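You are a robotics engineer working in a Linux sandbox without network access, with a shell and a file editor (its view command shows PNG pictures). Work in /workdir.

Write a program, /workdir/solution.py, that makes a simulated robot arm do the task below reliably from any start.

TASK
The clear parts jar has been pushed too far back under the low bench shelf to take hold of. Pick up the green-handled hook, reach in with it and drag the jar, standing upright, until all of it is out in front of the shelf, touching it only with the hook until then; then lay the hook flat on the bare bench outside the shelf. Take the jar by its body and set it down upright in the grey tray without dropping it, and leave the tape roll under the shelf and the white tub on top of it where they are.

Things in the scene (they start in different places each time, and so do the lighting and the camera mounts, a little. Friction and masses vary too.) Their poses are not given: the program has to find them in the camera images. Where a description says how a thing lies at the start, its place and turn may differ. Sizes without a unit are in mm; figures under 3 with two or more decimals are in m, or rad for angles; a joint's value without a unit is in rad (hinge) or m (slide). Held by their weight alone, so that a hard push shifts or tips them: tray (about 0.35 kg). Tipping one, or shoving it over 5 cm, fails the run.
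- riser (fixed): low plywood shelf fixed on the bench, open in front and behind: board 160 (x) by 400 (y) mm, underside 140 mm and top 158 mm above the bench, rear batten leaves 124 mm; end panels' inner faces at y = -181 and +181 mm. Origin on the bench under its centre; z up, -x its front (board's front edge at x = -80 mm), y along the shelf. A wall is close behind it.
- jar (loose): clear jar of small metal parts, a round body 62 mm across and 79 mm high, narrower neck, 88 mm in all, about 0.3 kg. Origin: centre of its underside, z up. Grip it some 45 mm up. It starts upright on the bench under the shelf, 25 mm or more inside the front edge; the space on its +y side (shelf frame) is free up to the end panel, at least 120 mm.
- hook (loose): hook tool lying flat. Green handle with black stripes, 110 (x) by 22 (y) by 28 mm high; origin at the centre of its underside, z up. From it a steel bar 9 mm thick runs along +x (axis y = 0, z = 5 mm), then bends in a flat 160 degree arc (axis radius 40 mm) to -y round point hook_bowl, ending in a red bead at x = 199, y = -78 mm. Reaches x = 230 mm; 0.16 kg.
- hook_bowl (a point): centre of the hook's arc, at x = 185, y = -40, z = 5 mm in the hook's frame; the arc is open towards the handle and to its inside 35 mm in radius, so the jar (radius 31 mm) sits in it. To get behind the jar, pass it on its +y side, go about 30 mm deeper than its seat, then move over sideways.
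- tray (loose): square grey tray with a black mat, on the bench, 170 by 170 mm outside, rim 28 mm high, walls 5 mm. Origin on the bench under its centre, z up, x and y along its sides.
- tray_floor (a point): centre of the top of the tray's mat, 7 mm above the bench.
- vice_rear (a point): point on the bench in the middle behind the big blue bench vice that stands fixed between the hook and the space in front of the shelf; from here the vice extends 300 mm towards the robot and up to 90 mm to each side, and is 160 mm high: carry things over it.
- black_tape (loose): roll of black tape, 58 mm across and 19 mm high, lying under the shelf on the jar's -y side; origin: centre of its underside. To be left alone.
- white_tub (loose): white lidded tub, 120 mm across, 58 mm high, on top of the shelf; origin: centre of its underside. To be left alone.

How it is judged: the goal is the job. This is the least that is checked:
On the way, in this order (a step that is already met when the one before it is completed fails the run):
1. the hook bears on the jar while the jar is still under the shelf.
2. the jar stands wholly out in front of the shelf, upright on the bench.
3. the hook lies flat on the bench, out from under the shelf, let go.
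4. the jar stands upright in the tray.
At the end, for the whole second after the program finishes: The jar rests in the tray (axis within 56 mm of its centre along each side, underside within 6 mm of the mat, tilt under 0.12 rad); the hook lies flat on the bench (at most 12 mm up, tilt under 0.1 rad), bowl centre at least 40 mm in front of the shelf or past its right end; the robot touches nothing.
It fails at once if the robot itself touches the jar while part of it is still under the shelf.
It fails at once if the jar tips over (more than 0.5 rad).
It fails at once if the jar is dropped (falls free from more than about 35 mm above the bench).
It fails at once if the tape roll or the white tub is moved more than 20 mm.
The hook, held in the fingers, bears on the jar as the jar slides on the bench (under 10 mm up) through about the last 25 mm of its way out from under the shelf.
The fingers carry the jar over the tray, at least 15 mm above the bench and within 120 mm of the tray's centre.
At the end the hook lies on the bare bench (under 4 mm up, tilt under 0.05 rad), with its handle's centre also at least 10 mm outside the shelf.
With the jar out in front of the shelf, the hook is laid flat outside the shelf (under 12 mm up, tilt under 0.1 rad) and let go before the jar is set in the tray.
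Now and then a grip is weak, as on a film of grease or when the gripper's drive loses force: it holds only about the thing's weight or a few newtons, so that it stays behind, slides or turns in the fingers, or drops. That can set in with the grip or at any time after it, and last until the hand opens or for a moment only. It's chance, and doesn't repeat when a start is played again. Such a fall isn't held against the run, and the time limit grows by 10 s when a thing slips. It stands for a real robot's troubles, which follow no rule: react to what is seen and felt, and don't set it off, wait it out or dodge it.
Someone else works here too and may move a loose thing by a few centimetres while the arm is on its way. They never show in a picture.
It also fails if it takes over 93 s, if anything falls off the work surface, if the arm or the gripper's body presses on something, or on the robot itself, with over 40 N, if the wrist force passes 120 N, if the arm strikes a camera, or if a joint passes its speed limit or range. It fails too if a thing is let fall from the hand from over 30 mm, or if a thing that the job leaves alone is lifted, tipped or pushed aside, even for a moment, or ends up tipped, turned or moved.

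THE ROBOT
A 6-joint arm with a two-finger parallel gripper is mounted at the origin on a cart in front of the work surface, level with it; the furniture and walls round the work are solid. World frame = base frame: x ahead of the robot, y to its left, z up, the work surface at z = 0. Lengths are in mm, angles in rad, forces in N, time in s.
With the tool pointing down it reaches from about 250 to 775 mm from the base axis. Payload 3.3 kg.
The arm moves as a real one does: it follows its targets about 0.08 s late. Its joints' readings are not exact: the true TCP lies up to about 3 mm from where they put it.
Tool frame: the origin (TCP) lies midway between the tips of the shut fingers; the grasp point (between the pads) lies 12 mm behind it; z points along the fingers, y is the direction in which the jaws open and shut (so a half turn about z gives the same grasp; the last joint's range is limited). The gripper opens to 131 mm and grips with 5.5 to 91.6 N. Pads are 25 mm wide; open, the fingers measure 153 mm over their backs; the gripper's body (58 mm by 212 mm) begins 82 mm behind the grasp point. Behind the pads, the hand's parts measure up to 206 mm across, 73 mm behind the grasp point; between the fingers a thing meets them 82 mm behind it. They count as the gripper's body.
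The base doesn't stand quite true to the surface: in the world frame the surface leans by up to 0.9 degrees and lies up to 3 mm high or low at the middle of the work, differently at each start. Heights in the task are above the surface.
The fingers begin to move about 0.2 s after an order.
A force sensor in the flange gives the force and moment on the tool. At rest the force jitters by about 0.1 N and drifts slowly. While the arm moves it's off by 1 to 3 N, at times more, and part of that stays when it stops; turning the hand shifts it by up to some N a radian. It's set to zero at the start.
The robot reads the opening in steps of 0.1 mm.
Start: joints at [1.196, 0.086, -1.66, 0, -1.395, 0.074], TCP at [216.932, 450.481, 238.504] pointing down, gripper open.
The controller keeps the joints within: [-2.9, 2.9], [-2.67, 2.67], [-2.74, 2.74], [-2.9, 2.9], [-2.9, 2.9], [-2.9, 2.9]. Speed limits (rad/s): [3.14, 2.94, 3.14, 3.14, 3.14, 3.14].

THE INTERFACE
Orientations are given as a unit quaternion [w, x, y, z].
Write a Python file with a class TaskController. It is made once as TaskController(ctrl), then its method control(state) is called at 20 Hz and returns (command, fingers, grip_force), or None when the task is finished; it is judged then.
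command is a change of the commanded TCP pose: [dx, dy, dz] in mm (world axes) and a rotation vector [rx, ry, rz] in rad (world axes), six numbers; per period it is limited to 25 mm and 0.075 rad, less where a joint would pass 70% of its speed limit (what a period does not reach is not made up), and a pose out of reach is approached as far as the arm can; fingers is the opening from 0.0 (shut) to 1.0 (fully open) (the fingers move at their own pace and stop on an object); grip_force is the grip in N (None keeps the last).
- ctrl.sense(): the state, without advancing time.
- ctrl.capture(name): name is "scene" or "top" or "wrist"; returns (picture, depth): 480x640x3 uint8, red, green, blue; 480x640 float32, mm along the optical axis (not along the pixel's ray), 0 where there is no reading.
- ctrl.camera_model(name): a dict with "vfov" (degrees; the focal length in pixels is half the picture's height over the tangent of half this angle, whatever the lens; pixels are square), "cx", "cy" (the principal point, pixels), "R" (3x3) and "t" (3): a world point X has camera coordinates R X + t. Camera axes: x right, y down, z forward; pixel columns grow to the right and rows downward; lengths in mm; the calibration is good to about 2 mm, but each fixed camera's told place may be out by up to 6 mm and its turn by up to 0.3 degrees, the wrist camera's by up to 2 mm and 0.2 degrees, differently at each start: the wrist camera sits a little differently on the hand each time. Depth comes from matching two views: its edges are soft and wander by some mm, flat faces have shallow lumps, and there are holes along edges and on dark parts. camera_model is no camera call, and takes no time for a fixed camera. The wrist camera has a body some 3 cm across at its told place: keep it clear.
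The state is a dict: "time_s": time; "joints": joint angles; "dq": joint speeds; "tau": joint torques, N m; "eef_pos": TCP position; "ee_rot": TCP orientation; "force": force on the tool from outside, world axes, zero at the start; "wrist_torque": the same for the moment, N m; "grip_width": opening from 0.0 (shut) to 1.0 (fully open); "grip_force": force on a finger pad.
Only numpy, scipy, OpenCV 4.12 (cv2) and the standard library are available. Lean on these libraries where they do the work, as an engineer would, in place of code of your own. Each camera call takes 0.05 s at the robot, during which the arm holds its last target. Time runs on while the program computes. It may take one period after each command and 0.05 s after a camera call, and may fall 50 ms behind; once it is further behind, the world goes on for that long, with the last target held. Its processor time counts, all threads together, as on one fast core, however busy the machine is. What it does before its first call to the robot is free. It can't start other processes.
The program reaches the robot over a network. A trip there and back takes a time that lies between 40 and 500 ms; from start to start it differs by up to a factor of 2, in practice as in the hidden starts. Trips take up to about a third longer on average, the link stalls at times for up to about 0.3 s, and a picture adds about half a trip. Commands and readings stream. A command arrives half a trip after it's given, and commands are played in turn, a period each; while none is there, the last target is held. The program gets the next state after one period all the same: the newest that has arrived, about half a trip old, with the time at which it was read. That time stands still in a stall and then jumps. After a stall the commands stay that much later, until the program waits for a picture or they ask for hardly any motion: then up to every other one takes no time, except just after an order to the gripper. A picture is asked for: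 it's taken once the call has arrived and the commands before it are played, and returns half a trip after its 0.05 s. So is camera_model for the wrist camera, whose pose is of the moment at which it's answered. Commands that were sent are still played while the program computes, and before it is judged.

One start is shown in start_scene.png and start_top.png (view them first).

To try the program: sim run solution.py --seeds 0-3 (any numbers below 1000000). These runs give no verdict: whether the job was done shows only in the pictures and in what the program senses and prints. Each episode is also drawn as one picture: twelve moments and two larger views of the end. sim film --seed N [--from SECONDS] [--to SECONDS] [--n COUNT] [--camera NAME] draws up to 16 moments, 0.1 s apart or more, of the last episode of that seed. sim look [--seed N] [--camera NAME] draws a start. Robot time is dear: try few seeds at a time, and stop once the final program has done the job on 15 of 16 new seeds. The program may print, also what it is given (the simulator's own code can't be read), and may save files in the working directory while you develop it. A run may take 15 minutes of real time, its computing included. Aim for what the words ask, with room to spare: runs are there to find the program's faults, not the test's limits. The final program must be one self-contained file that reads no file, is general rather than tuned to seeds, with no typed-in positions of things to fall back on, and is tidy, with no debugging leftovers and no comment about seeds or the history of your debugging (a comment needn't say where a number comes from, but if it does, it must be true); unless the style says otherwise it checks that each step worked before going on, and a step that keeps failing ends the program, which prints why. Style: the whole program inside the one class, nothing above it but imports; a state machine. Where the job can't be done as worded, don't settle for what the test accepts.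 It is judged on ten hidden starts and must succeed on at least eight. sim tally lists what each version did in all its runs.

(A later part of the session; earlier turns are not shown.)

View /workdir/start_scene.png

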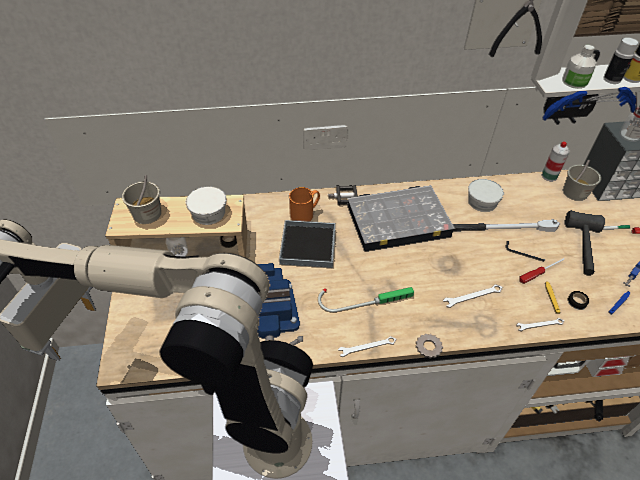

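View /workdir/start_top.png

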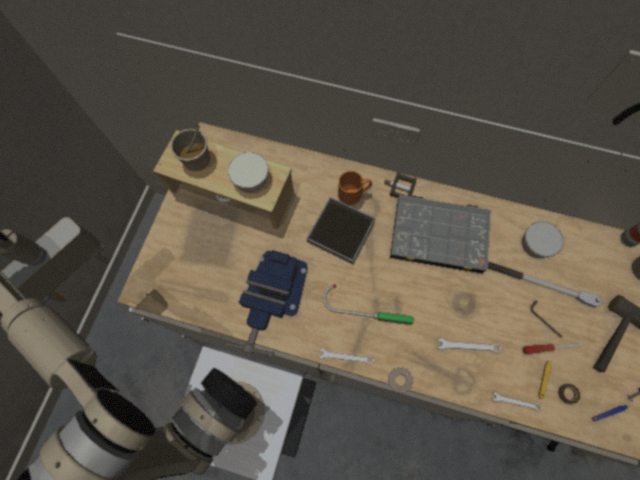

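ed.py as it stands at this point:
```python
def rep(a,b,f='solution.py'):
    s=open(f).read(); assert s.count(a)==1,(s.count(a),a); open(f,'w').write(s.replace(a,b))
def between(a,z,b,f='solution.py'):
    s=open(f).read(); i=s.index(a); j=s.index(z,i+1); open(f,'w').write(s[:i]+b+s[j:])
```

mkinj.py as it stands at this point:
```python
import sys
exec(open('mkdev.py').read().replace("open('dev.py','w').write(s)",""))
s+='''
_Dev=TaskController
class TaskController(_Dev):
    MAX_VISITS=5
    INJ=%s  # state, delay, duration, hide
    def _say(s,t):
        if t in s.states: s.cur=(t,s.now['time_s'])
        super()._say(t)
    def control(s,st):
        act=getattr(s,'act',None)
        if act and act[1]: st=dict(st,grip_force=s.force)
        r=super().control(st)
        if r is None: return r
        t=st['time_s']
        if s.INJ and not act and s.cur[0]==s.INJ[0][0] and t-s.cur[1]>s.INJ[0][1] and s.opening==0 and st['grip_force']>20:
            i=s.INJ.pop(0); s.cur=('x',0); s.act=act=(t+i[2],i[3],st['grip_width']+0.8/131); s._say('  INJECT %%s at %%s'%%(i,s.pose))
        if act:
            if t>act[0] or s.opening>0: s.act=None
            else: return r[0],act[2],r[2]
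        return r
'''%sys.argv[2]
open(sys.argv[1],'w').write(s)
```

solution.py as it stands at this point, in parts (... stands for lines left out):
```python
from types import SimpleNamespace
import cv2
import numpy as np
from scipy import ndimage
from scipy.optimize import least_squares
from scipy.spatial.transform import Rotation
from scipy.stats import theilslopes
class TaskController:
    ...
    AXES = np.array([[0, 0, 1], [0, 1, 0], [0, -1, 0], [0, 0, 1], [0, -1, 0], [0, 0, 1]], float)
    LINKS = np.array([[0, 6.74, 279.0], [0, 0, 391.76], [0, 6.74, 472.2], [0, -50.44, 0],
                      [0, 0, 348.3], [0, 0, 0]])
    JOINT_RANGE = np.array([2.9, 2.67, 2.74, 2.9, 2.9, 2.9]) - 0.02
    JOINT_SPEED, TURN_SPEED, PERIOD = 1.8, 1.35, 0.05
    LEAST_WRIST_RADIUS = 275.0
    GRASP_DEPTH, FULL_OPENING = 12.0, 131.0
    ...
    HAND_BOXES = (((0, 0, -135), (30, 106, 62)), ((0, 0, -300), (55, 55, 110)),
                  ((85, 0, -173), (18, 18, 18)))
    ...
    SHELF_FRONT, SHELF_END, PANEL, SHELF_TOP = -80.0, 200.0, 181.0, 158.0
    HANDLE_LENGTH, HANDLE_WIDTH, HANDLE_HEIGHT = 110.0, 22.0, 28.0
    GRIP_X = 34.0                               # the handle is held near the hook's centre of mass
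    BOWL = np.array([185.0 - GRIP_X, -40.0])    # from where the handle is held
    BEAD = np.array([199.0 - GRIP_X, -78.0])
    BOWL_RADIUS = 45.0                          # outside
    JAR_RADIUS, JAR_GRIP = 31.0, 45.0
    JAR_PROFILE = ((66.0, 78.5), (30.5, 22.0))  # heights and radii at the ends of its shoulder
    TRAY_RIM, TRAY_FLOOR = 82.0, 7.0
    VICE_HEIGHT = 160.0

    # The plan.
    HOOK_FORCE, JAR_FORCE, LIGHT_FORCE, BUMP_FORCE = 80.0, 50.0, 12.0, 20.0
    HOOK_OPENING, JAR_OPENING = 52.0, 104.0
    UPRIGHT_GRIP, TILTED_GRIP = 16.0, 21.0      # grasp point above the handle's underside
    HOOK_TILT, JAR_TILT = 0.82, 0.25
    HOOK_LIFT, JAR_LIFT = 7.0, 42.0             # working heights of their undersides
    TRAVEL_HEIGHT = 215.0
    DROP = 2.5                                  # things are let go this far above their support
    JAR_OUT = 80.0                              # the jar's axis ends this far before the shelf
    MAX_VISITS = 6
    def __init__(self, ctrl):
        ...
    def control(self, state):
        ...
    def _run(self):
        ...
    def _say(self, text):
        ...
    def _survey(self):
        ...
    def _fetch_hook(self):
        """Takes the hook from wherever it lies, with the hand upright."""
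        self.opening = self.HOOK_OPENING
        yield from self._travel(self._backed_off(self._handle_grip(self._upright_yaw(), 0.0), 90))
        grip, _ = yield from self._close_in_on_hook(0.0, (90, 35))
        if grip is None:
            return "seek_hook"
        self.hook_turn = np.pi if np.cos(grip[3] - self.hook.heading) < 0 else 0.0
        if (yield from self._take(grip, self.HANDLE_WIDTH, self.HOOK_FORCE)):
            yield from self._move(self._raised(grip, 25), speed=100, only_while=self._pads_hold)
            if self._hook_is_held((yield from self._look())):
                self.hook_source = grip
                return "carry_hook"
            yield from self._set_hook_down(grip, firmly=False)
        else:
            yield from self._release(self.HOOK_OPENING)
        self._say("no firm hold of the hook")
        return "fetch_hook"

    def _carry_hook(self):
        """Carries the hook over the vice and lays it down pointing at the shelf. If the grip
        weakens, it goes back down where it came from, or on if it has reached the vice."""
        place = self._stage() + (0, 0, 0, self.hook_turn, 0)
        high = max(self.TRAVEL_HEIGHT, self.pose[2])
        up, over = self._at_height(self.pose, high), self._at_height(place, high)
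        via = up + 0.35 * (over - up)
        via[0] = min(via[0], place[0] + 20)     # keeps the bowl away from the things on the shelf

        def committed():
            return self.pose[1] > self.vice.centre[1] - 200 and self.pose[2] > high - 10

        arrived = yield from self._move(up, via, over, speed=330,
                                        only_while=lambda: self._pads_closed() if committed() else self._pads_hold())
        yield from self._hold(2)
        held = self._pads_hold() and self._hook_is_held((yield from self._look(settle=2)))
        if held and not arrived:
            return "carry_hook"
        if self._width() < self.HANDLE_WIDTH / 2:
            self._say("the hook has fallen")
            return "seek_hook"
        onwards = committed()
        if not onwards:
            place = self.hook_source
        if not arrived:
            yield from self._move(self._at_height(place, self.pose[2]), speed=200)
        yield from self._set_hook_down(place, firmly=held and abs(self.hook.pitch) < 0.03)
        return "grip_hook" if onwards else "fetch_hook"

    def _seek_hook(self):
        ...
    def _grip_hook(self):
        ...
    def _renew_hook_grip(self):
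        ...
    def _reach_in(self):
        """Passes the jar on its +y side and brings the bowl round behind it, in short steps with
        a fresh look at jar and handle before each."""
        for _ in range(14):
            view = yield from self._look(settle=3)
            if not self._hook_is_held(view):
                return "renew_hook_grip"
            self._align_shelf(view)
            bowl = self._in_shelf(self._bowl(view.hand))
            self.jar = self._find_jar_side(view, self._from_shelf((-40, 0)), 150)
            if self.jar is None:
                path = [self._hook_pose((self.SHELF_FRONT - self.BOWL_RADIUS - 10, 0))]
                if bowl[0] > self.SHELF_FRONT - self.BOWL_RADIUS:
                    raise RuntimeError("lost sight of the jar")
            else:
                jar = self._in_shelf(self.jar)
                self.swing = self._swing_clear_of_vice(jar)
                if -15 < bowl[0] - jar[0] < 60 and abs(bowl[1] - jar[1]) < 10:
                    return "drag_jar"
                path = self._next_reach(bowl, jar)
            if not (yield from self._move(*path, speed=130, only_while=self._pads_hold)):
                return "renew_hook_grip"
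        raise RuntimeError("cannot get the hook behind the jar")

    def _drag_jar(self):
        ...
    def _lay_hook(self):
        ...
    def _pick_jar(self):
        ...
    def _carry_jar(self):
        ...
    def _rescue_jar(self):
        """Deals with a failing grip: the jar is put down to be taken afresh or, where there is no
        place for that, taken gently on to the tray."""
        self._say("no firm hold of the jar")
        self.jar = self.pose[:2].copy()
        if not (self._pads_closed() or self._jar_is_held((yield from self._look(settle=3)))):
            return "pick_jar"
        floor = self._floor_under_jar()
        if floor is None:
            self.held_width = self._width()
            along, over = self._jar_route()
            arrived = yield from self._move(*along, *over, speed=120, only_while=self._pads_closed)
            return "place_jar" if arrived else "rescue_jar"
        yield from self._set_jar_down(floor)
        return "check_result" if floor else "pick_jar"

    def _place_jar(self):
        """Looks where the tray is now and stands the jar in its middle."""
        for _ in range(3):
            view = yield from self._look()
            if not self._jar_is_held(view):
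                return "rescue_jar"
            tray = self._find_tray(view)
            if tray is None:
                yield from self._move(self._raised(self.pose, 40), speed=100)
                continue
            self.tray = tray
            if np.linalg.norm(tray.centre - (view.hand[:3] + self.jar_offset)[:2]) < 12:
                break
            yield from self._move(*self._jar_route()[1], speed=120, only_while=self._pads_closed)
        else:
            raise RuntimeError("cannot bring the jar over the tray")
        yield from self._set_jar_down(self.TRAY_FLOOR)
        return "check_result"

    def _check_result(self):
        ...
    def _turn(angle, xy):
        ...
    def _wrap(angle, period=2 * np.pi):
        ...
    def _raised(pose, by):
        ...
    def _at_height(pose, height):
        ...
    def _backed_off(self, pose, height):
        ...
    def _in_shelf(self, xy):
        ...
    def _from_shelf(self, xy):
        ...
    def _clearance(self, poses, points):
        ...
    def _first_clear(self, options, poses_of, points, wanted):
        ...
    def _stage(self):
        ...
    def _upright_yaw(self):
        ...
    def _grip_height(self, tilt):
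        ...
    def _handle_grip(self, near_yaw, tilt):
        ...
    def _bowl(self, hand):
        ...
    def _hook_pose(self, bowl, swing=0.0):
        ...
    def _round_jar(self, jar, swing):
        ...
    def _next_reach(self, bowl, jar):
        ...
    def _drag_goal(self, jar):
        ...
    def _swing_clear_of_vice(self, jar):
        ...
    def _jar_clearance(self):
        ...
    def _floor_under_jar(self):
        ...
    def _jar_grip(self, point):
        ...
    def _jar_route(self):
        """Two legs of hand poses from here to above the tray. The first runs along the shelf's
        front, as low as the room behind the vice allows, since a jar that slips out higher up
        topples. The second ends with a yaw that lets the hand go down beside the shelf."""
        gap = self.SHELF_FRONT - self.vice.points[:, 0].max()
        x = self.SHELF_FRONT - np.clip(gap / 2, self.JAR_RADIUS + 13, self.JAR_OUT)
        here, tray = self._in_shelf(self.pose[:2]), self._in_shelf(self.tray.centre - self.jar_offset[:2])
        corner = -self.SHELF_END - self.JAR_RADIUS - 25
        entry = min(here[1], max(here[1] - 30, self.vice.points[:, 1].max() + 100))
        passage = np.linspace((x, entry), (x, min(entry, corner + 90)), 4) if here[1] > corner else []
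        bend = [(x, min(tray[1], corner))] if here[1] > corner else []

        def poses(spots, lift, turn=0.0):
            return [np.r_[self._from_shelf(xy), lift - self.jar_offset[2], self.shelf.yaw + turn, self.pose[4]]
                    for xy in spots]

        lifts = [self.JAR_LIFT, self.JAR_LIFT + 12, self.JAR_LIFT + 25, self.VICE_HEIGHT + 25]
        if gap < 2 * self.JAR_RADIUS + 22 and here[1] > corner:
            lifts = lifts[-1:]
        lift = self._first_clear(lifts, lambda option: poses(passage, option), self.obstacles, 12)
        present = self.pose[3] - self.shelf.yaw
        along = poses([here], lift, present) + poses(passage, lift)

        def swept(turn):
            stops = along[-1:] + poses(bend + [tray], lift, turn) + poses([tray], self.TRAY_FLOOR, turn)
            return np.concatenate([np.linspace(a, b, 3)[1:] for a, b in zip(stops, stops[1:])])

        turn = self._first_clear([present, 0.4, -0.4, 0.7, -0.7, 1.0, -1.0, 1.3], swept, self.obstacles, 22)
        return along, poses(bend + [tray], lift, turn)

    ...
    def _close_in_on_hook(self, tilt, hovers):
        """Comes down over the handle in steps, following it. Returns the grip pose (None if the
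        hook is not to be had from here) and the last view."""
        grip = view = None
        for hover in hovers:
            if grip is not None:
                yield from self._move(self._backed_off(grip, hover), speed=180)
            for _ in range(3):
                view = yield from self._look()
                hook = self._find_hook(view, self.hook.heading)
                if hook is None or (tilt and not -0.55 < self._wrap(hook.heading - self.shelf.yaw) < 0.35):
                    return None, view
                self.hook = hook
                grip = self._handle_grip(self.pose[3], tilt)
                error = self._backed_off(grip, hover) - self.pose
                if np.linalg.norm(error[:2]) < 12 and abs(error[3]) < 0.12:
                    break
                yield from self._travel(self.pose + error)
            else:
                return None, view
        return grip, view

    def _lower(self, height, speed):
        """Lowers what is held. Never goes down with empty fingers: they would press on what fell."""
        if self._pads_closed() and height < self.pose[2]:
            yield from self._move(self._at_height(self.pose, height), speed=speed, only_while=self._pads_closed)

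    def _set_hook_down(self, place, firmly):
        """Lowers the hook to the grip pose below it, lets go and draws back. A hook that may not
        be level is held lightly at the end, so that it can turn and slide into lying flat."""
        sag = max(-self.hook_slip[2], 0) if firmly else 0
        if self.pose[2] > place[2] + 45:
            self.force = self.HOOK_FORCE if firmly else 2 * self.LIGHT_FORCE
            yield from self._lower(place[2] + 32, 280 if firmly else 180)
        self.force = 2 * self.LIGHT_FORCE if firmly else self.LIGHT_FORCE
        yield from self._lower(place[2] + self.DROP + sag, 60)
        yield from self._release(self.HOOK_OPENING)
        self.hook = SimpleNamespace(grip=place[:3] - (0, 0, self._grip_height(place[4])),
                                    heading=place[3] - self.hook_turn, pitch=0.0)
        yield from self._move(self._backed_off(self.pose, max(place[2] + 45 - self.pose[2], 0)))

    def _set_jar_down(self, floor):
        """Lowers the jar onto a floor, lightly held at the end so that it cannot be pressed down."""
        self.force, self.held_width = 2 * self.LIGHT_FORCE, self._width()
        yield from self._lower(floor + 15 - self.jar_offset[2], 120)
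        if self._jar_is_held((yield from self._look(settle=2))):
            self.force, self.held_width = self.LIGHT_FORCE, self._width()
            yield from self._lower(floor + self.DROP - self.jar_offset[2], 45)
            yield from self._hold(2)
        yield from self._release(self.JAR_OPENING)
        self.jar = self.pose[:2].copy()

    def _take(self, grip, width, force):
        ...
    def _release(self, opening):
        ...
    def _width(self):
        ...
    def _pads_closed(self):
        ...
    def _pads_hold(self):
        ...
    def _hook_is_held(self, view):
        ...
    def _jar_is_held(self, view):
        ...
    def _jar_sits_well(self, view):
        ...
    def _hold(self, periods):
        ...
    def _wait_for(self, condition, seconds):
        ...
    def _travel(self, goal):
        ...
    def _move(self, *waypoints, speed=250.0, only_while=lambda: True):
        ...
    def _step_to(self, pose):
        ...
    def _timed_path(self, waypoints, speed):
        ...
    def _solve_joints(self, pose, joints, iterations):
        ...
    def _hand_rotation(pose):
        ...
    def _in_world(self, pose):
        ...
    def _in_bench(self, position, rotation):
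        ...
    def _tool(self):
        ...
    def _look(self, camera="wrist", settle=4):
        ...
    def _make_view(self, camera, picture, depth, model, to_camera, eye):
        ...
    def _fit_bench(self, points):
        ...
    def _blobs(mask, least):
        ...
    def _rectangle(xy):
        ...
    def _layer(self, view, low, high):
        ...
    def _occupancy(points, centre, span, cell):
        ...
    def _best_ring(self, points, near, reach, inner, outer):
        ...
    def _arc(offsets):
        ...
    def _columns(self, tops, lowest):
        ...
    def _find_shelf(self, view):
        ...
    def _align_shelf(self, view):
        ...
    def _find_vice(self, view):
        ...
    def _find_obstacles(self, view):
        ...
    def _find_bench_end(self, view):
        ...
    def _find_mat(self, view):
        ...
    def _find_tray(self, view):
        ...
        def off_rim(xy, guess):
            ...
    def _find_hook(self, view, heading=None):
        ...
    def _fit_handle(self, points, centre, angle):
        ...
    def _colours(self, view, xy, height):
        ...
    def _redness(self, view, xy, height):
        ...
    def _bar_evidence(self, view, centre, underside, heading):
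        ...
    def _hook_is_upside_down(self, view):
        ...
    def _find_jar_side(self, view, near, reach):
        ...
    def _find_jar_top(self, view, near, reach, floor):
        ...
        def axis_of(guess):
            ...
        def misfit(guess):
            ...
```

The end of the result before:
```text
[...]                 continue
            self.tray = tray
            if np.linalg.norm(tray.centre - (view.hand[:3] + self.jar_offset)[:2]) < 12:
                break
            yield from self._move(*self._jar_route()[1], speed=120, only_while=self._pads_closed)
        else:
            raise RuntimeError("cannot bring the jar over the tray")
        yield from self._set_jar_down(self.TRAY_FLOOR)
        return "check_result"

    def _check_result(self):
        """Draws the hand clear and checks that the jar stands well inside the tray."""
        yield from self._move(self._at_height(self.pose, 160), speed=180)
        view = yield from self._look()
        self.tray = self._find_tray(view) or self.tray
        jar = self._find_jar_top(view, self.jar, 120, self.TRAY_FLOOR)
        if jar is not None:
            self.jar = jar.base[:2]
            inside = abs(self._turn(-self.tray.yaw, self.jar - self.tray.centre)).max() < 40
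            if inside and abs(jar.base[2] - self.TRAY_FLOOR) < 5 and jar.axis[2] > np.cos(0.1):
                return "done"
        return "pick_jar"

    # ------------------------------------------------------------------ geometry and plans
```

```bash
cd /workdir; python3 - <<'E'
from ed import *
rep("""        if self._pads_closed() and height < self.pose[2]:
""","""        self.held_width = self._width()
        if self.held_width > self.EMPTY_WIDTH and height < self.pose[2]:
""")
rep("self.force, self.held_width = 2 * self.LIGHT_FORCE, self._width()","self.force = 2 * self.LIGHT_FORCE")
rep("self.force, self.held_width = self.LIGHT_FORCE, self._width()","self.force = self.LIGHT_FORCE")
rep("if self._width() < self.HANDLE_WIDTH / 2:","if self._width() < self.EMPTY_WIDTH:")
rep("HOOK_OPENING, JAR_OPENING = 52.0, 104.0","HOOK_OPENING, JAR_OPENING, EMPTY_WIDTH = 52.0, 104.0, 7.0")
rep("""        for _ in range(3):
            view = yield from self._look()
            if not self._jar_is_held""","""        for _ in range(4):
            view = yield from self._look()
            if not self._jar_is_held""")
rep("""                path = [self._hook_pose((self.SHELF_FRONT - self.BOWL_RADIUS - 10, 0))]
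                if bowl[0] > self.SHELF_FRONT - self.BOWL_RADIUS:
                    raise RuntimeError("lost sight of the jar")
""","""                if bowl[0] > self.SHELF_FRONT - self.BOWL_RADIUS:
                    raise RuntimeError("lost sight of the jar")
                path = [self._hook_pose((self.SHELF_FRONT - self.BOWL_RADIUS - 10, 0))]
""")
E
rm -rf d/r_*; python3 mkinj.py i1.py "[('fetch_hook',0,0.45,0),('drag_jar',1.5,0.5,1)]"; sed -i 's/gap < 2 \* self.JAR_RADIUS + 22/gap < 500/' i1.py; sim run i1.py --seeds 13 | grep -v " held True\|    jar \["; awk 'length>120' solution.py; python3 -m pyflakes solution.py 2>&1 | head -3
```

```text
seed 13: ran (57.84 s, 0.33 s of it while the program computed)
  peaks (forces smoothed over 0.04 s; joint_speed as a share of its limit): {'wrist_N': 22.39, 'joint_speed': 0.59}; upsets: ['hook was moved 32 mm at 2.2 s']
  printed:
      0.0 s  survey
      0.1 s  fetch_hook
      6.4 s    INJECT ('fetch_hook', 0, 0.45, 0) at [ 517.58 -282.62   16.92   -1.62    0.  ]
      6.7 s  the grip gave way (22 mm, 0 N)
      7.3 s    held False [0. 0. 0.]
      7.4 s  the grip gave way (13 mm, 0 N)
      8.5 s  no firm hold of the hook
      8.5 s  fetch_hook
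     12.4 s  carry_hook
     18.1 s  grip_hook
     22.3 s  reach_in
     27.6 s  drag_jar
     29.1 s    INJECT ('drag_jar', 1.5, 0.5, 1) at [464.16 276.63  28.     0.01   0.82]
     29.7 s  the grip gave way (22 mm, 0 N)
     30.3 s    held False [32.72 -0.42 -7.37]
     30.3 s  renew_hook_grip
     30.3 s  no firm hold of the hook
     31.5 s  grip_hook
     35.3 s  reach_in
     35.6 s  drag_jar
     37.2 s  lay_hook
     40.9 s  pick_jar
     47.3 s  carry_jar
     47.3 s    route lift 230 gap 154 clear 123 120
     49.9 s    route lift 230 gap 154 clear 126 120
     52.4 s  place_jar
     52.7 s    tray [-8.3  -1.69] jar [9.02 1.97] yaw 0.01
     55.3 s  check_result
     56.4 s    tray [-0.6   0.63] jar [9.57 1.34] yaw 0.01
     56.4 s  done: the jar stands in the tray and the hook lies on the bench
    d/r_277535
seed 13 drawn, picture: /workdir/pics/film_31_13.png
1 run
```

```bash
cd /workdir; sed -i 's/self._raised(grip, 25), speed=100, only_while/self._raised(grip, 15), speed=80, only_while/' solution.py; rm -rf d/r_*; sim run solution.py --seeds 1000-1007 > f1.txt; grep -v " s  [a-z_]*$" f1.txt
```

```text
seed 1000: ran (49.56 s, 0.09 s of it while the program computed)
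  peaks (forces smoothed over 0.04 s; joint_speed as a share of its limit): {'wrist_N': 3.94, 'joint_speed': 0.59}; upsets: ['hook was moved 30 mm at 2.6 s']
  printed:
     48.2 s  done: the jar stands in the tray and the hook lies on the bench
seed 1001: ran (43.91 s, 0.08 s of it while the program computed)
  peaks (forces smoothed over 0.04 s; joint_speed as a share of its limit): {'wrist_N': 5.28, 'joint_speed': 0.59}; upsets: ['hook was moved 31 mm at 3.0 s']
  printed:
     42.6 s  done: the jar stands in the tray and the hook lies on the bench
seed 1002: ran (43.9 s, 0.1 s of it while the program computed)
  peaks (forces smoothed over 0.04 s; joint_speed as a share of its limit): {'wrist_N': 3.68, 'joint_speed': 0.59}
  printed:
     42.6 s  done: the jar stands in the tray and the hook lies on the bench
seed 1003: ran (48.78 s, 0.25 s of it while the program computed)
  peaks (forces smoothed over 0.04 s; joint_speed as a share of its limit): {'wrist_N': 4.21, 'joint_speed': 0.58}; upsets: ['hook was moved 34 mm at 2.7 s']
  printed:
     47.5 s  done: the jar stands in the tray and the hook lies on the bench
seed 1004: ran (44.54 s, 0.07 s of it while the program computed)
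  peaks (forces smoothed over 0.04 s; joint_speed as a share of its limit): {'wrist_N': 5.31, 'joint_speed': 0.59}; upsets: ['hook was moved 32 mm at 2.6 s']
  printed:
     43.2 s  done: the jar stands in the tray and the hook lies on the bench
seed 1005: ran (43.62 s, 0.07 s of it while the program computed)
  peaks (forces smoothed over 0.04 s; joint_speed as a share of its limit): {'wrist_N': 5.13, 'joint_speed': 0.59}
  printed:
      6.1 s  the grip gave way (22 mm, 16 N)
     42.3 s  done: the jar stands in the tray and the hook lies on the bench
seed 1006: ran (44.0 s, 0.07 s of it while the program computed)
  peaks (forces smoothed over 0.04 s; joint_speed as a share of its limit): {'wrist_N': 4.88, 'joint_speed': 0.59}; upsets: ['hook was moved 27 mm at 3.0 s']
  printed:
      7.0 s  the grip gave way (22 mm, 23 N)
     42.7 s  done: the jar stands in the tray and the hook lies on the bench
seed 1007: ran (47.49 s, 0.07 s of it while the program computed)
  peaks (forces smoothed over 0.04 s; joint_speed as a share of its limit): {'wrist_N': 4.2, 'joint_speed': 0.58}; upsets: ['hook was moved 19 mm at 2.6 s']
  printed:
     46.2 s  done: the jar stands in the tray and the hook lies on the bench
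seed 1000 drawn, picture: /workdir/pics/film_39_1000.png
seed 1001 drawn, picture: /workdir/pics/film_39_1001.png
seed 1002 drawn, picture: /workdir/pics/film_39_1002.png
seed 1003 drawn, picture: /workdir/pics/film_39_1003.png
seed 1004 drawn, picture: /workdir/pics/film_39_1004.png
seed 1005 drawn, picture: /workdir/pics/film_39_1005.png
seed 1006 drawn, picture: /workdir/pics/film_39_1006.png
seed 1007 drawn, picture: /workdir/pics/film_39_1007.png
8 run
```

```bash
cd /workdir; sim run solution.py --seeds 1008-1015 > f2.txt; grep -v " s  [a-z_]*$" f2.txt; cat f1.txt f2.txt | grep " s  [a-z_]*$" | awk '{print $3}' | sort | uniq -c; python3 -c "
import cv2,glob,numpy as np
f=sorted(glob.glob('pics/film_*_10[01]?.png'),key=lambda s:s[-8:])
t=[]
for x in f:
    I=cv2.imread(x); a=np.hstack([cv2.resize(I[700:1010,130:470],(240,220)),I[770:990,690:1010][:, :260]]).copy(); cv2.putText(a,x[-8:-4],(5,20),0,.7,(0,255,255),2); t.append(a)
cv2.imwrite('m.png',np.vstack([np.hstack(t[k:k+4]) for k in range(0,16,4)]))"
```

View /workdir/m.png

```text
seed 1008: ran (43.09 s, 0.2 s of it while the program computed)
  peaks (forces smoothed over 0.04 s; joint_speed as a share of its limit): {'wrist_N': 5.29, 'joint_speed': 0.59}; upsets: ['hook was moved 19 mm at 2.1 s']
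  printed:
     41.8 s  done: the jar stands in the tray and the hook lies on the bench
seed 1009: ran (63.26 s, 0.09 s of it while the program computed)
  peaks (forces smoothed over 0.04 s; joint_speed as a share of its limit): {'wrist_N': 25.06, 'joint_speed': 0.59}; upsets: ['hook was moved 32 mm at 2.8 s']
  printed:
      8.5 s  the grip gave way (22 mm, 15 N)
     16.7 s  the grip gave way (22 mm, 15 N)
     17.0 s  the hook has fallen
     61.9 s  done: the jar stands in the tray and the hook lies on the bench
seed 1010: ran (43.33 s, 0.19 s of it while the program computed)
  peaks (forces smoothed over 0.04 s; joint_speed as a share of its limit): {'wrist_N': 5.22, 'joint_speed': 0.59}
  printed:
     42.0 s  done: the jar stands in the tray and the hook lies on the bench
seed 1011: ran (50.53 s, 0.19 s of it while the program computed)
  peaks (forces smoothed over 0.04 s; joint_speed as a share of its limit): {'wrist_N': 4.84, 'joint_speed': 0.59}; upsets: ['hook was moved 32 mm at 2.8 s']
  printed:
     49.1 s  done: the jar stands in the tray and the hook lies on the bench
seed 1012: ran (47.58 s, 0.08 s of it while the program computed)
  peaks (forces smoothed over 0.04 s; joint_speed as a share of its limit): {'wrist_N': 22.62, 'joint_speed': 0.59}
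  printed:
     46.3 s  done: the jar stands in the tray and the hook lies on the bench
seed 1013: ran (44.85 s, 0.07 s of it while the program computed)
  peaks (forces smoothed over 0.04 s; joint_speed as a share of its limit): {'wrist_N': 5.43, 'joint_speed': 0.59}; upsets: ['hook was moved 30 mm at 3.0 s']
  printed:
     43.5 s  done: the jar stands in the tray and the hook lies on the bench
seed 1014: ran (48.0 s, 0.09 s of it while the program computed)
  peaks (forces smoothed over 0.04 s; joint_speed as a share of its limit): {'wrist_N': 40.4, 'joint_speed': 0.59}
  printed:
     33.2 s  the grip gave way (61 mm, 13 N)
     33.7 s  no firm hold of the jar
     46.7 s  done: the jar stands in the tray and the hook lies on the bench
seed 1015: ran (55.08 s, 0.09 s of it while the program computed)
  peaks (forces smoothed over 0.04 s; joint_speed as a share of its limit): {'wrist_N': 5.46, 'joint_speed': 0.59}; upsets: ['hook was moved 29 mm at 3.0 s']
  printed:
     40.7 s  no firm hold of the jar
     53.8 s  done: the jar stands in the tray and the hook lies on the bench
seed 1008 drawn, picture: /workdir/pics/film_47_1008.png
seed 1009 drawn, picture: /workdir/pics/film_47_1009.png
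seed 1010 drawn, picture: /workdir/pics/film_47_1010.png
seed 1011 drawn, picture: /workdir/pics/film_47_1011.png
seed 1012 drawn, picture: /workdir/pics/film_47_1012.png
seed 1013 drawn, picture: /workdir/pics/film_47_1013.png
seed 1014 drawn, picture: /workdir/pics/film_47_1014.png
seed 1015 drawn, picture: /workdir/pics/film_47_1015.png
8 run
     18 carry_hook
     17 carry_jar
     16 check_result
     16 drag_jar
     18 fetch_hook
     16 grip_hook
     16 lay_hook
     18 pick_jar
     16 place_jar
     16 reach_in
      2 rescue_jar
      1 seek_hook
     16 survey
```

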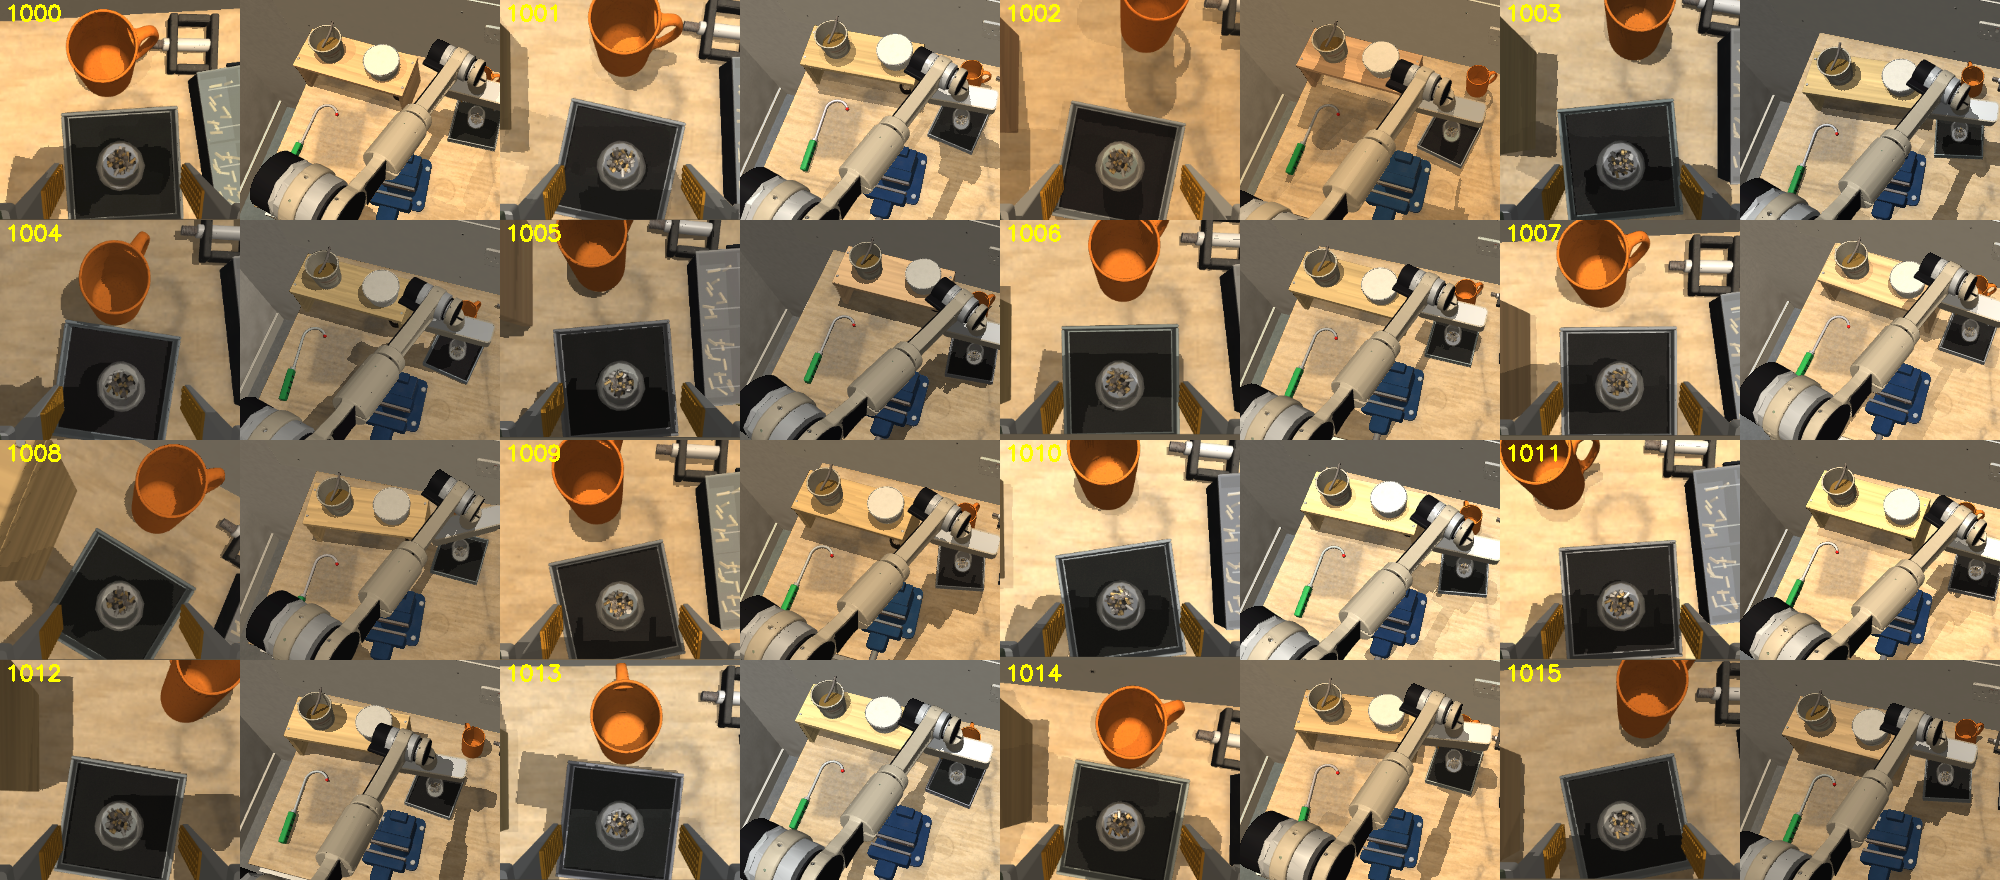

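```bash
cd /workdir; awk '/^seed 1009: /,/done/' f2.txt; awk '/^seed 1012: /,/done/' f2.txt; awk '/^seed 1014: /,/done/' f2.txt; sim film --seed 1009 --from 7.5 --to 19 --n 16 --camera wrist; sim film --seed 1014 --from 32.6 --to 35.6 --n 16 --camera wrist; sim film --seed 1012 --from 4 --to 46 --n 16 --camera wrist; cp pics/part_*_1009.png a.png; cp pics/part_*_1014.png b.png; cp pics/part_*_1012.png c.png; sim tally | tail -8
```

View /workdir/a.png

View /workdir/b.png

View /workdir/c.png

```text
seed 1009: ran (63.26 s, 0.09 s of it while the program computed)
  peaks (forces smoothed over 0.04 s; joint_speed as a share of its limit): {'wrist_N': 25.06, 'joint_speed': 0.59}; upsets: ['hook was moved 32 mm at 2.8 s']
  printed:
      0.0 s  survey
      0.2 s  fetch_hook
      7.4 s  carry_hook
      8.5 s  the grip gave way (22 mm, 15 N)
     12.6 s  fetch_hook
     16.4 s  carry_hook
     16.7 s  the grip gave way (22 mm, 15 N)
     17.0 s  the hook has fallen
     17.0 s  seek_hook
     18.1 s  fetch_hook
     22.2 s  carry_hook
     29.4 s  grip_hook
     35.8 s  reach_in
     41.2 s  drag_jar
     44.6 s  lay_hook
     48.1 s  pick_jar
     54.6 s  carry_jar
     58.9 s  place_jar
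     60.8 s  check_result
     61.9 s  done: the jar stands in the tray and the hook lies on the bench
seed 1012: ran (47.58 s, 0.08 s of it while the program computed)
  peaks (forces smoothed over 0.04 s; joint_speed as a share of its limit): {'wrist_N': 22.62, 'joint_speed': 0.59}
  printed:
      0.0 s  survey
      0.1 s  fetch_hook
      6.8 s  carry_hook
     14.3 s  grip_hook
     20.8 s  reach_in
     25.9 s  drag_jar
     29.3 s  lay_hook
     32.7 s  pick_jar
     39.2 s  carry_jar
     42.6 s  place_jar
     45.1 s  check_result
     46.3 s  done: the jar stands in the tray and the hook lies on the bench
seed 1014: ran (48.0 s, 0.09 s of it while the program computed)
  peaks (forces smoothed over 0.04 s; joint_speed as a share of its limit): {'wrist_N': 40.4, 'joint_speed': 0.59}
  printed:
      0.0 s  survey
      0.1 s  fetch_hook
      6.5 s  carry_hook
     12.4 s  grip_hook
     16.5 s  reach_in
     20.9 s  drag_jar
     24.3 s  lay_hook
     27.8 s  pick_jar
     33.2 s  the grip gave way (61 mm, 13 N)
     33.7 s  rescue_jar
     33.7 s  no firm hold of the jar
     34.5 s  pick_jar
     39.7 s  carry_jar
     43.6 s  place_jar
     45.5 s  check_result
     46.7 s  done: the jar stands in the tray and the hook lies on the bench
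picture: /workdir/pics/part_4_1009.png
picture: /workdir/pics/part_5_1014.png
picture: /workdir/pics/part_6_1012.png
version 11, i2.py: 2 runs, on seeds 10-11; peak wrist force 5 N, highest fall 1 mm, largest shift of a thing to be left alone 0 mm
version 12, i1.py: 1 runs, on seeds 12; peak wrist force 5 N, highest fall 80 mm, largest shift of a thing to be left alone 0 mm
version 13, i1.py: 1 runs, on seeds 12; peak wrist force 5 N, highest fall 59 mm, largest shift of a thing to be left alone 0 mm
version 14, i1.py: 1 runs, on seeds 2; peak wrist force 4 N, highest fall 41 mm, largest shift of a thing to be left alone 0 mm
version 15, i1.py: 1 runs, on seeds 2; peak wrist force 112 N, highest fall 20 mm, largest shift of a thing to be left alone 0 mm
version 16, dev.py: 1 runs, on seeds 12; peak wrist force 23 N, highest fall 0 mm, largest shift of a thing to be left alone 0 mm
version 17, i1.py: 1 runs, on seeds 13; peak wrist force 22 N, highest fall 1 mm, largest shift of a thing to be left alone 0 mm
version 18, solution.py as it stands: 16 runs, on seeds 1000-1015; peak wrist force 40 N, highest fall 6 mm, largest shift of a thing to be left alone 0 mm
```

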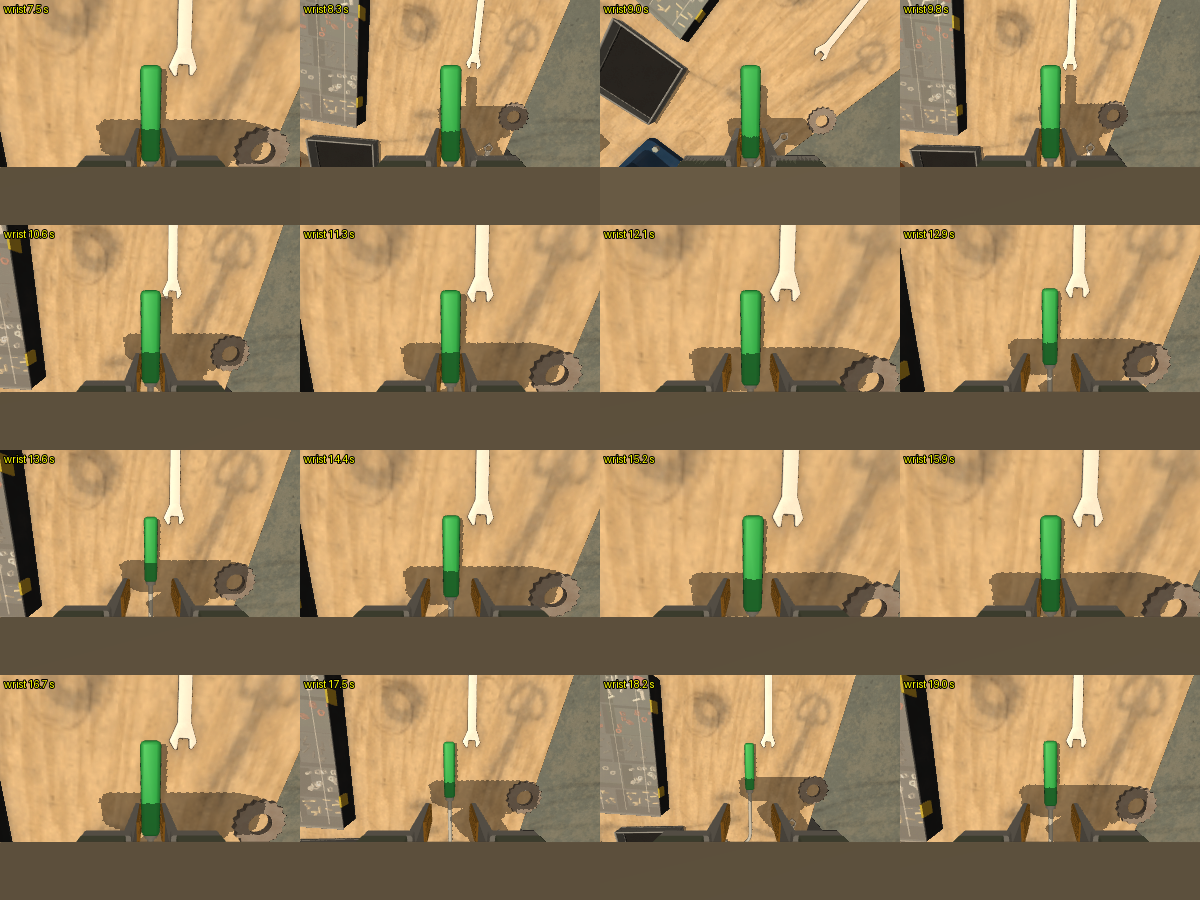

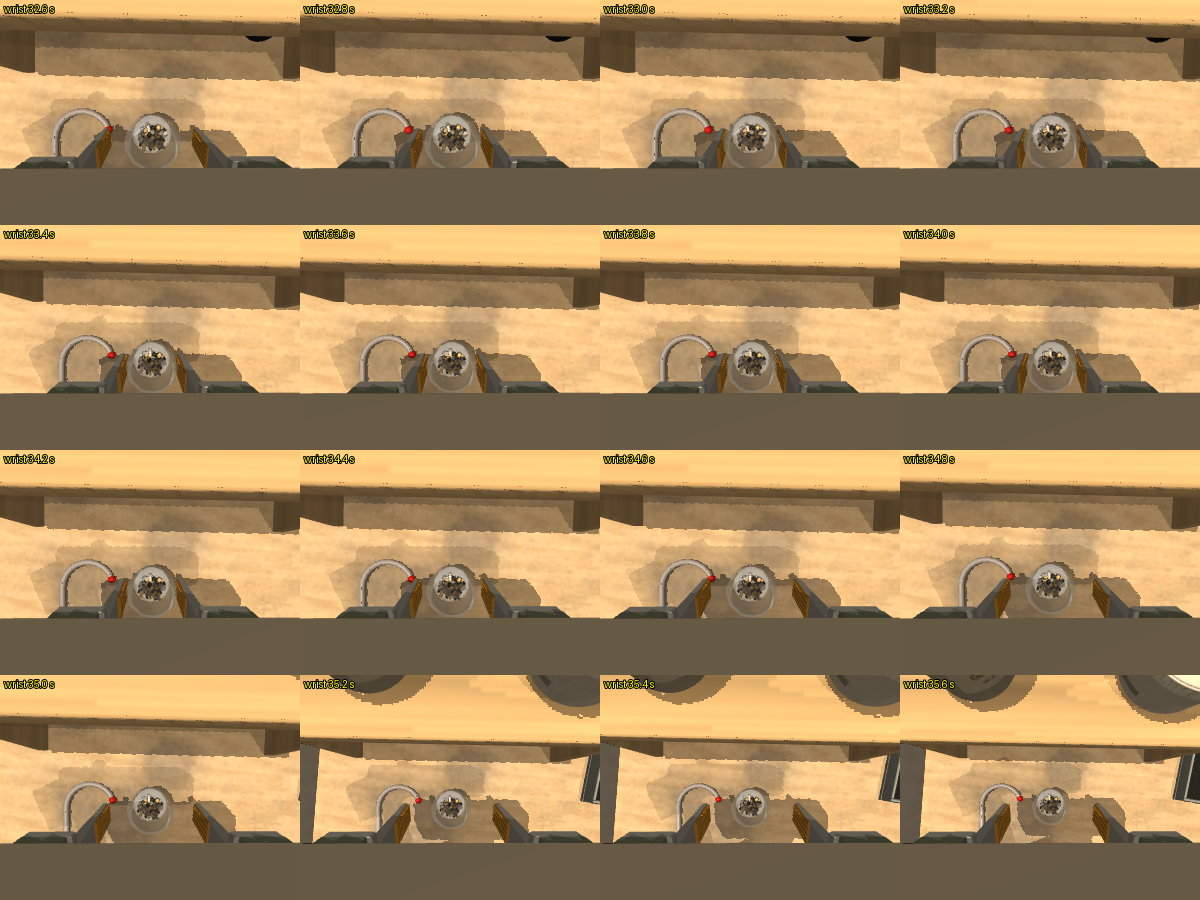

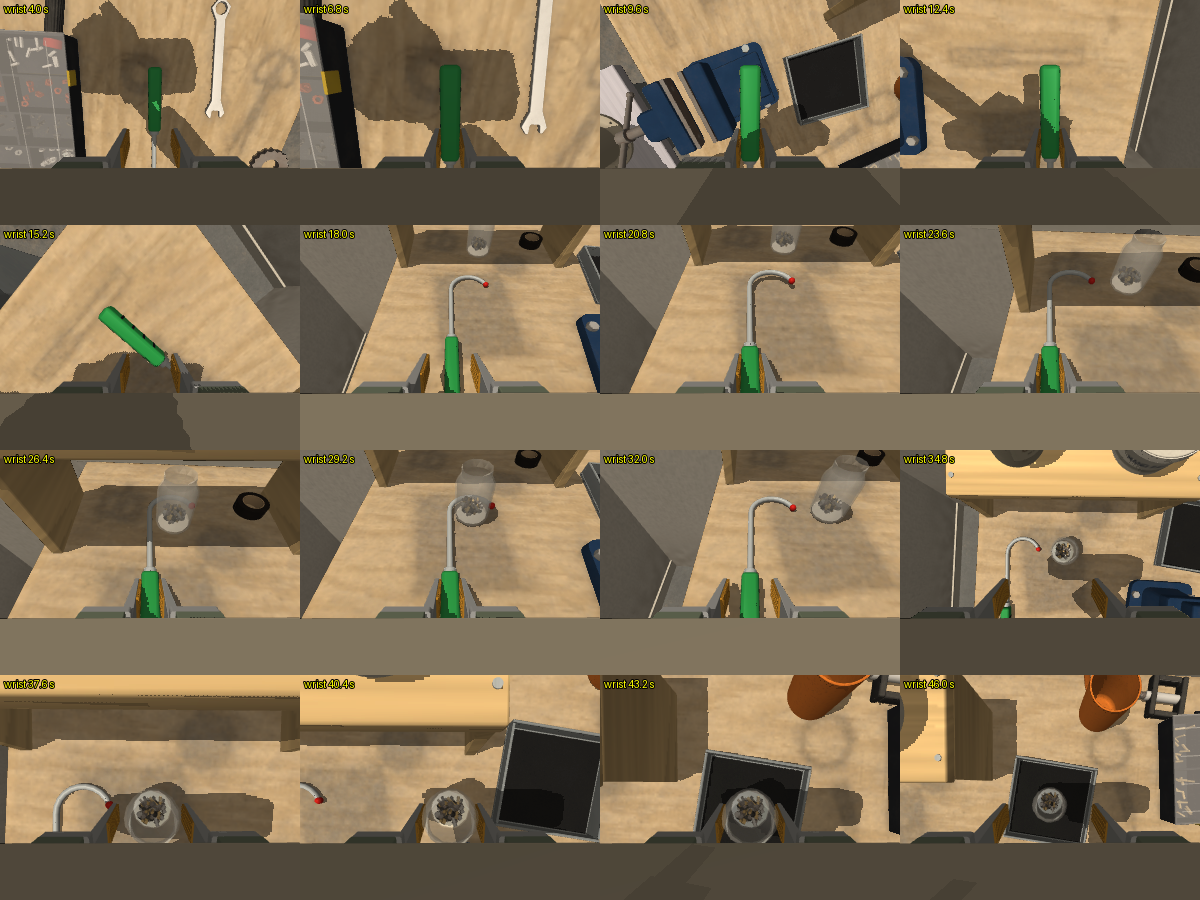

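```bash
cd /workdir; rm -rf d __pycache__ a.p* b.p* c.png m.png l.txt f1.txt f2.txt i?.py dev.py ed.py kin.py mk*.py off.py probe*.py sweep.py u.py; ls; grep -n -i "seed\|debug\|open(\|pickle" solution.py; grep -n "^[a-z]" solution.py; sim tally | tail -1
```

```text
pics
solution.py
start_scene.png
start_top.png
1:from types import SimpleNamespace
3:import cv2
4:import numpy as np
5:from scipy import ndimage
6:from scipy.optimize import least_squares
7:from scipy.spatial.transform import Rotation
8:from scipy.stats import theilslopes
11:class TaskController:
version 18, solution.py as it stands: 16 runs, on seeds 1000-1015; peak wrist force 40 N, highest fall 6 mm, largest shift of a thing to be left alone 0 mm
```

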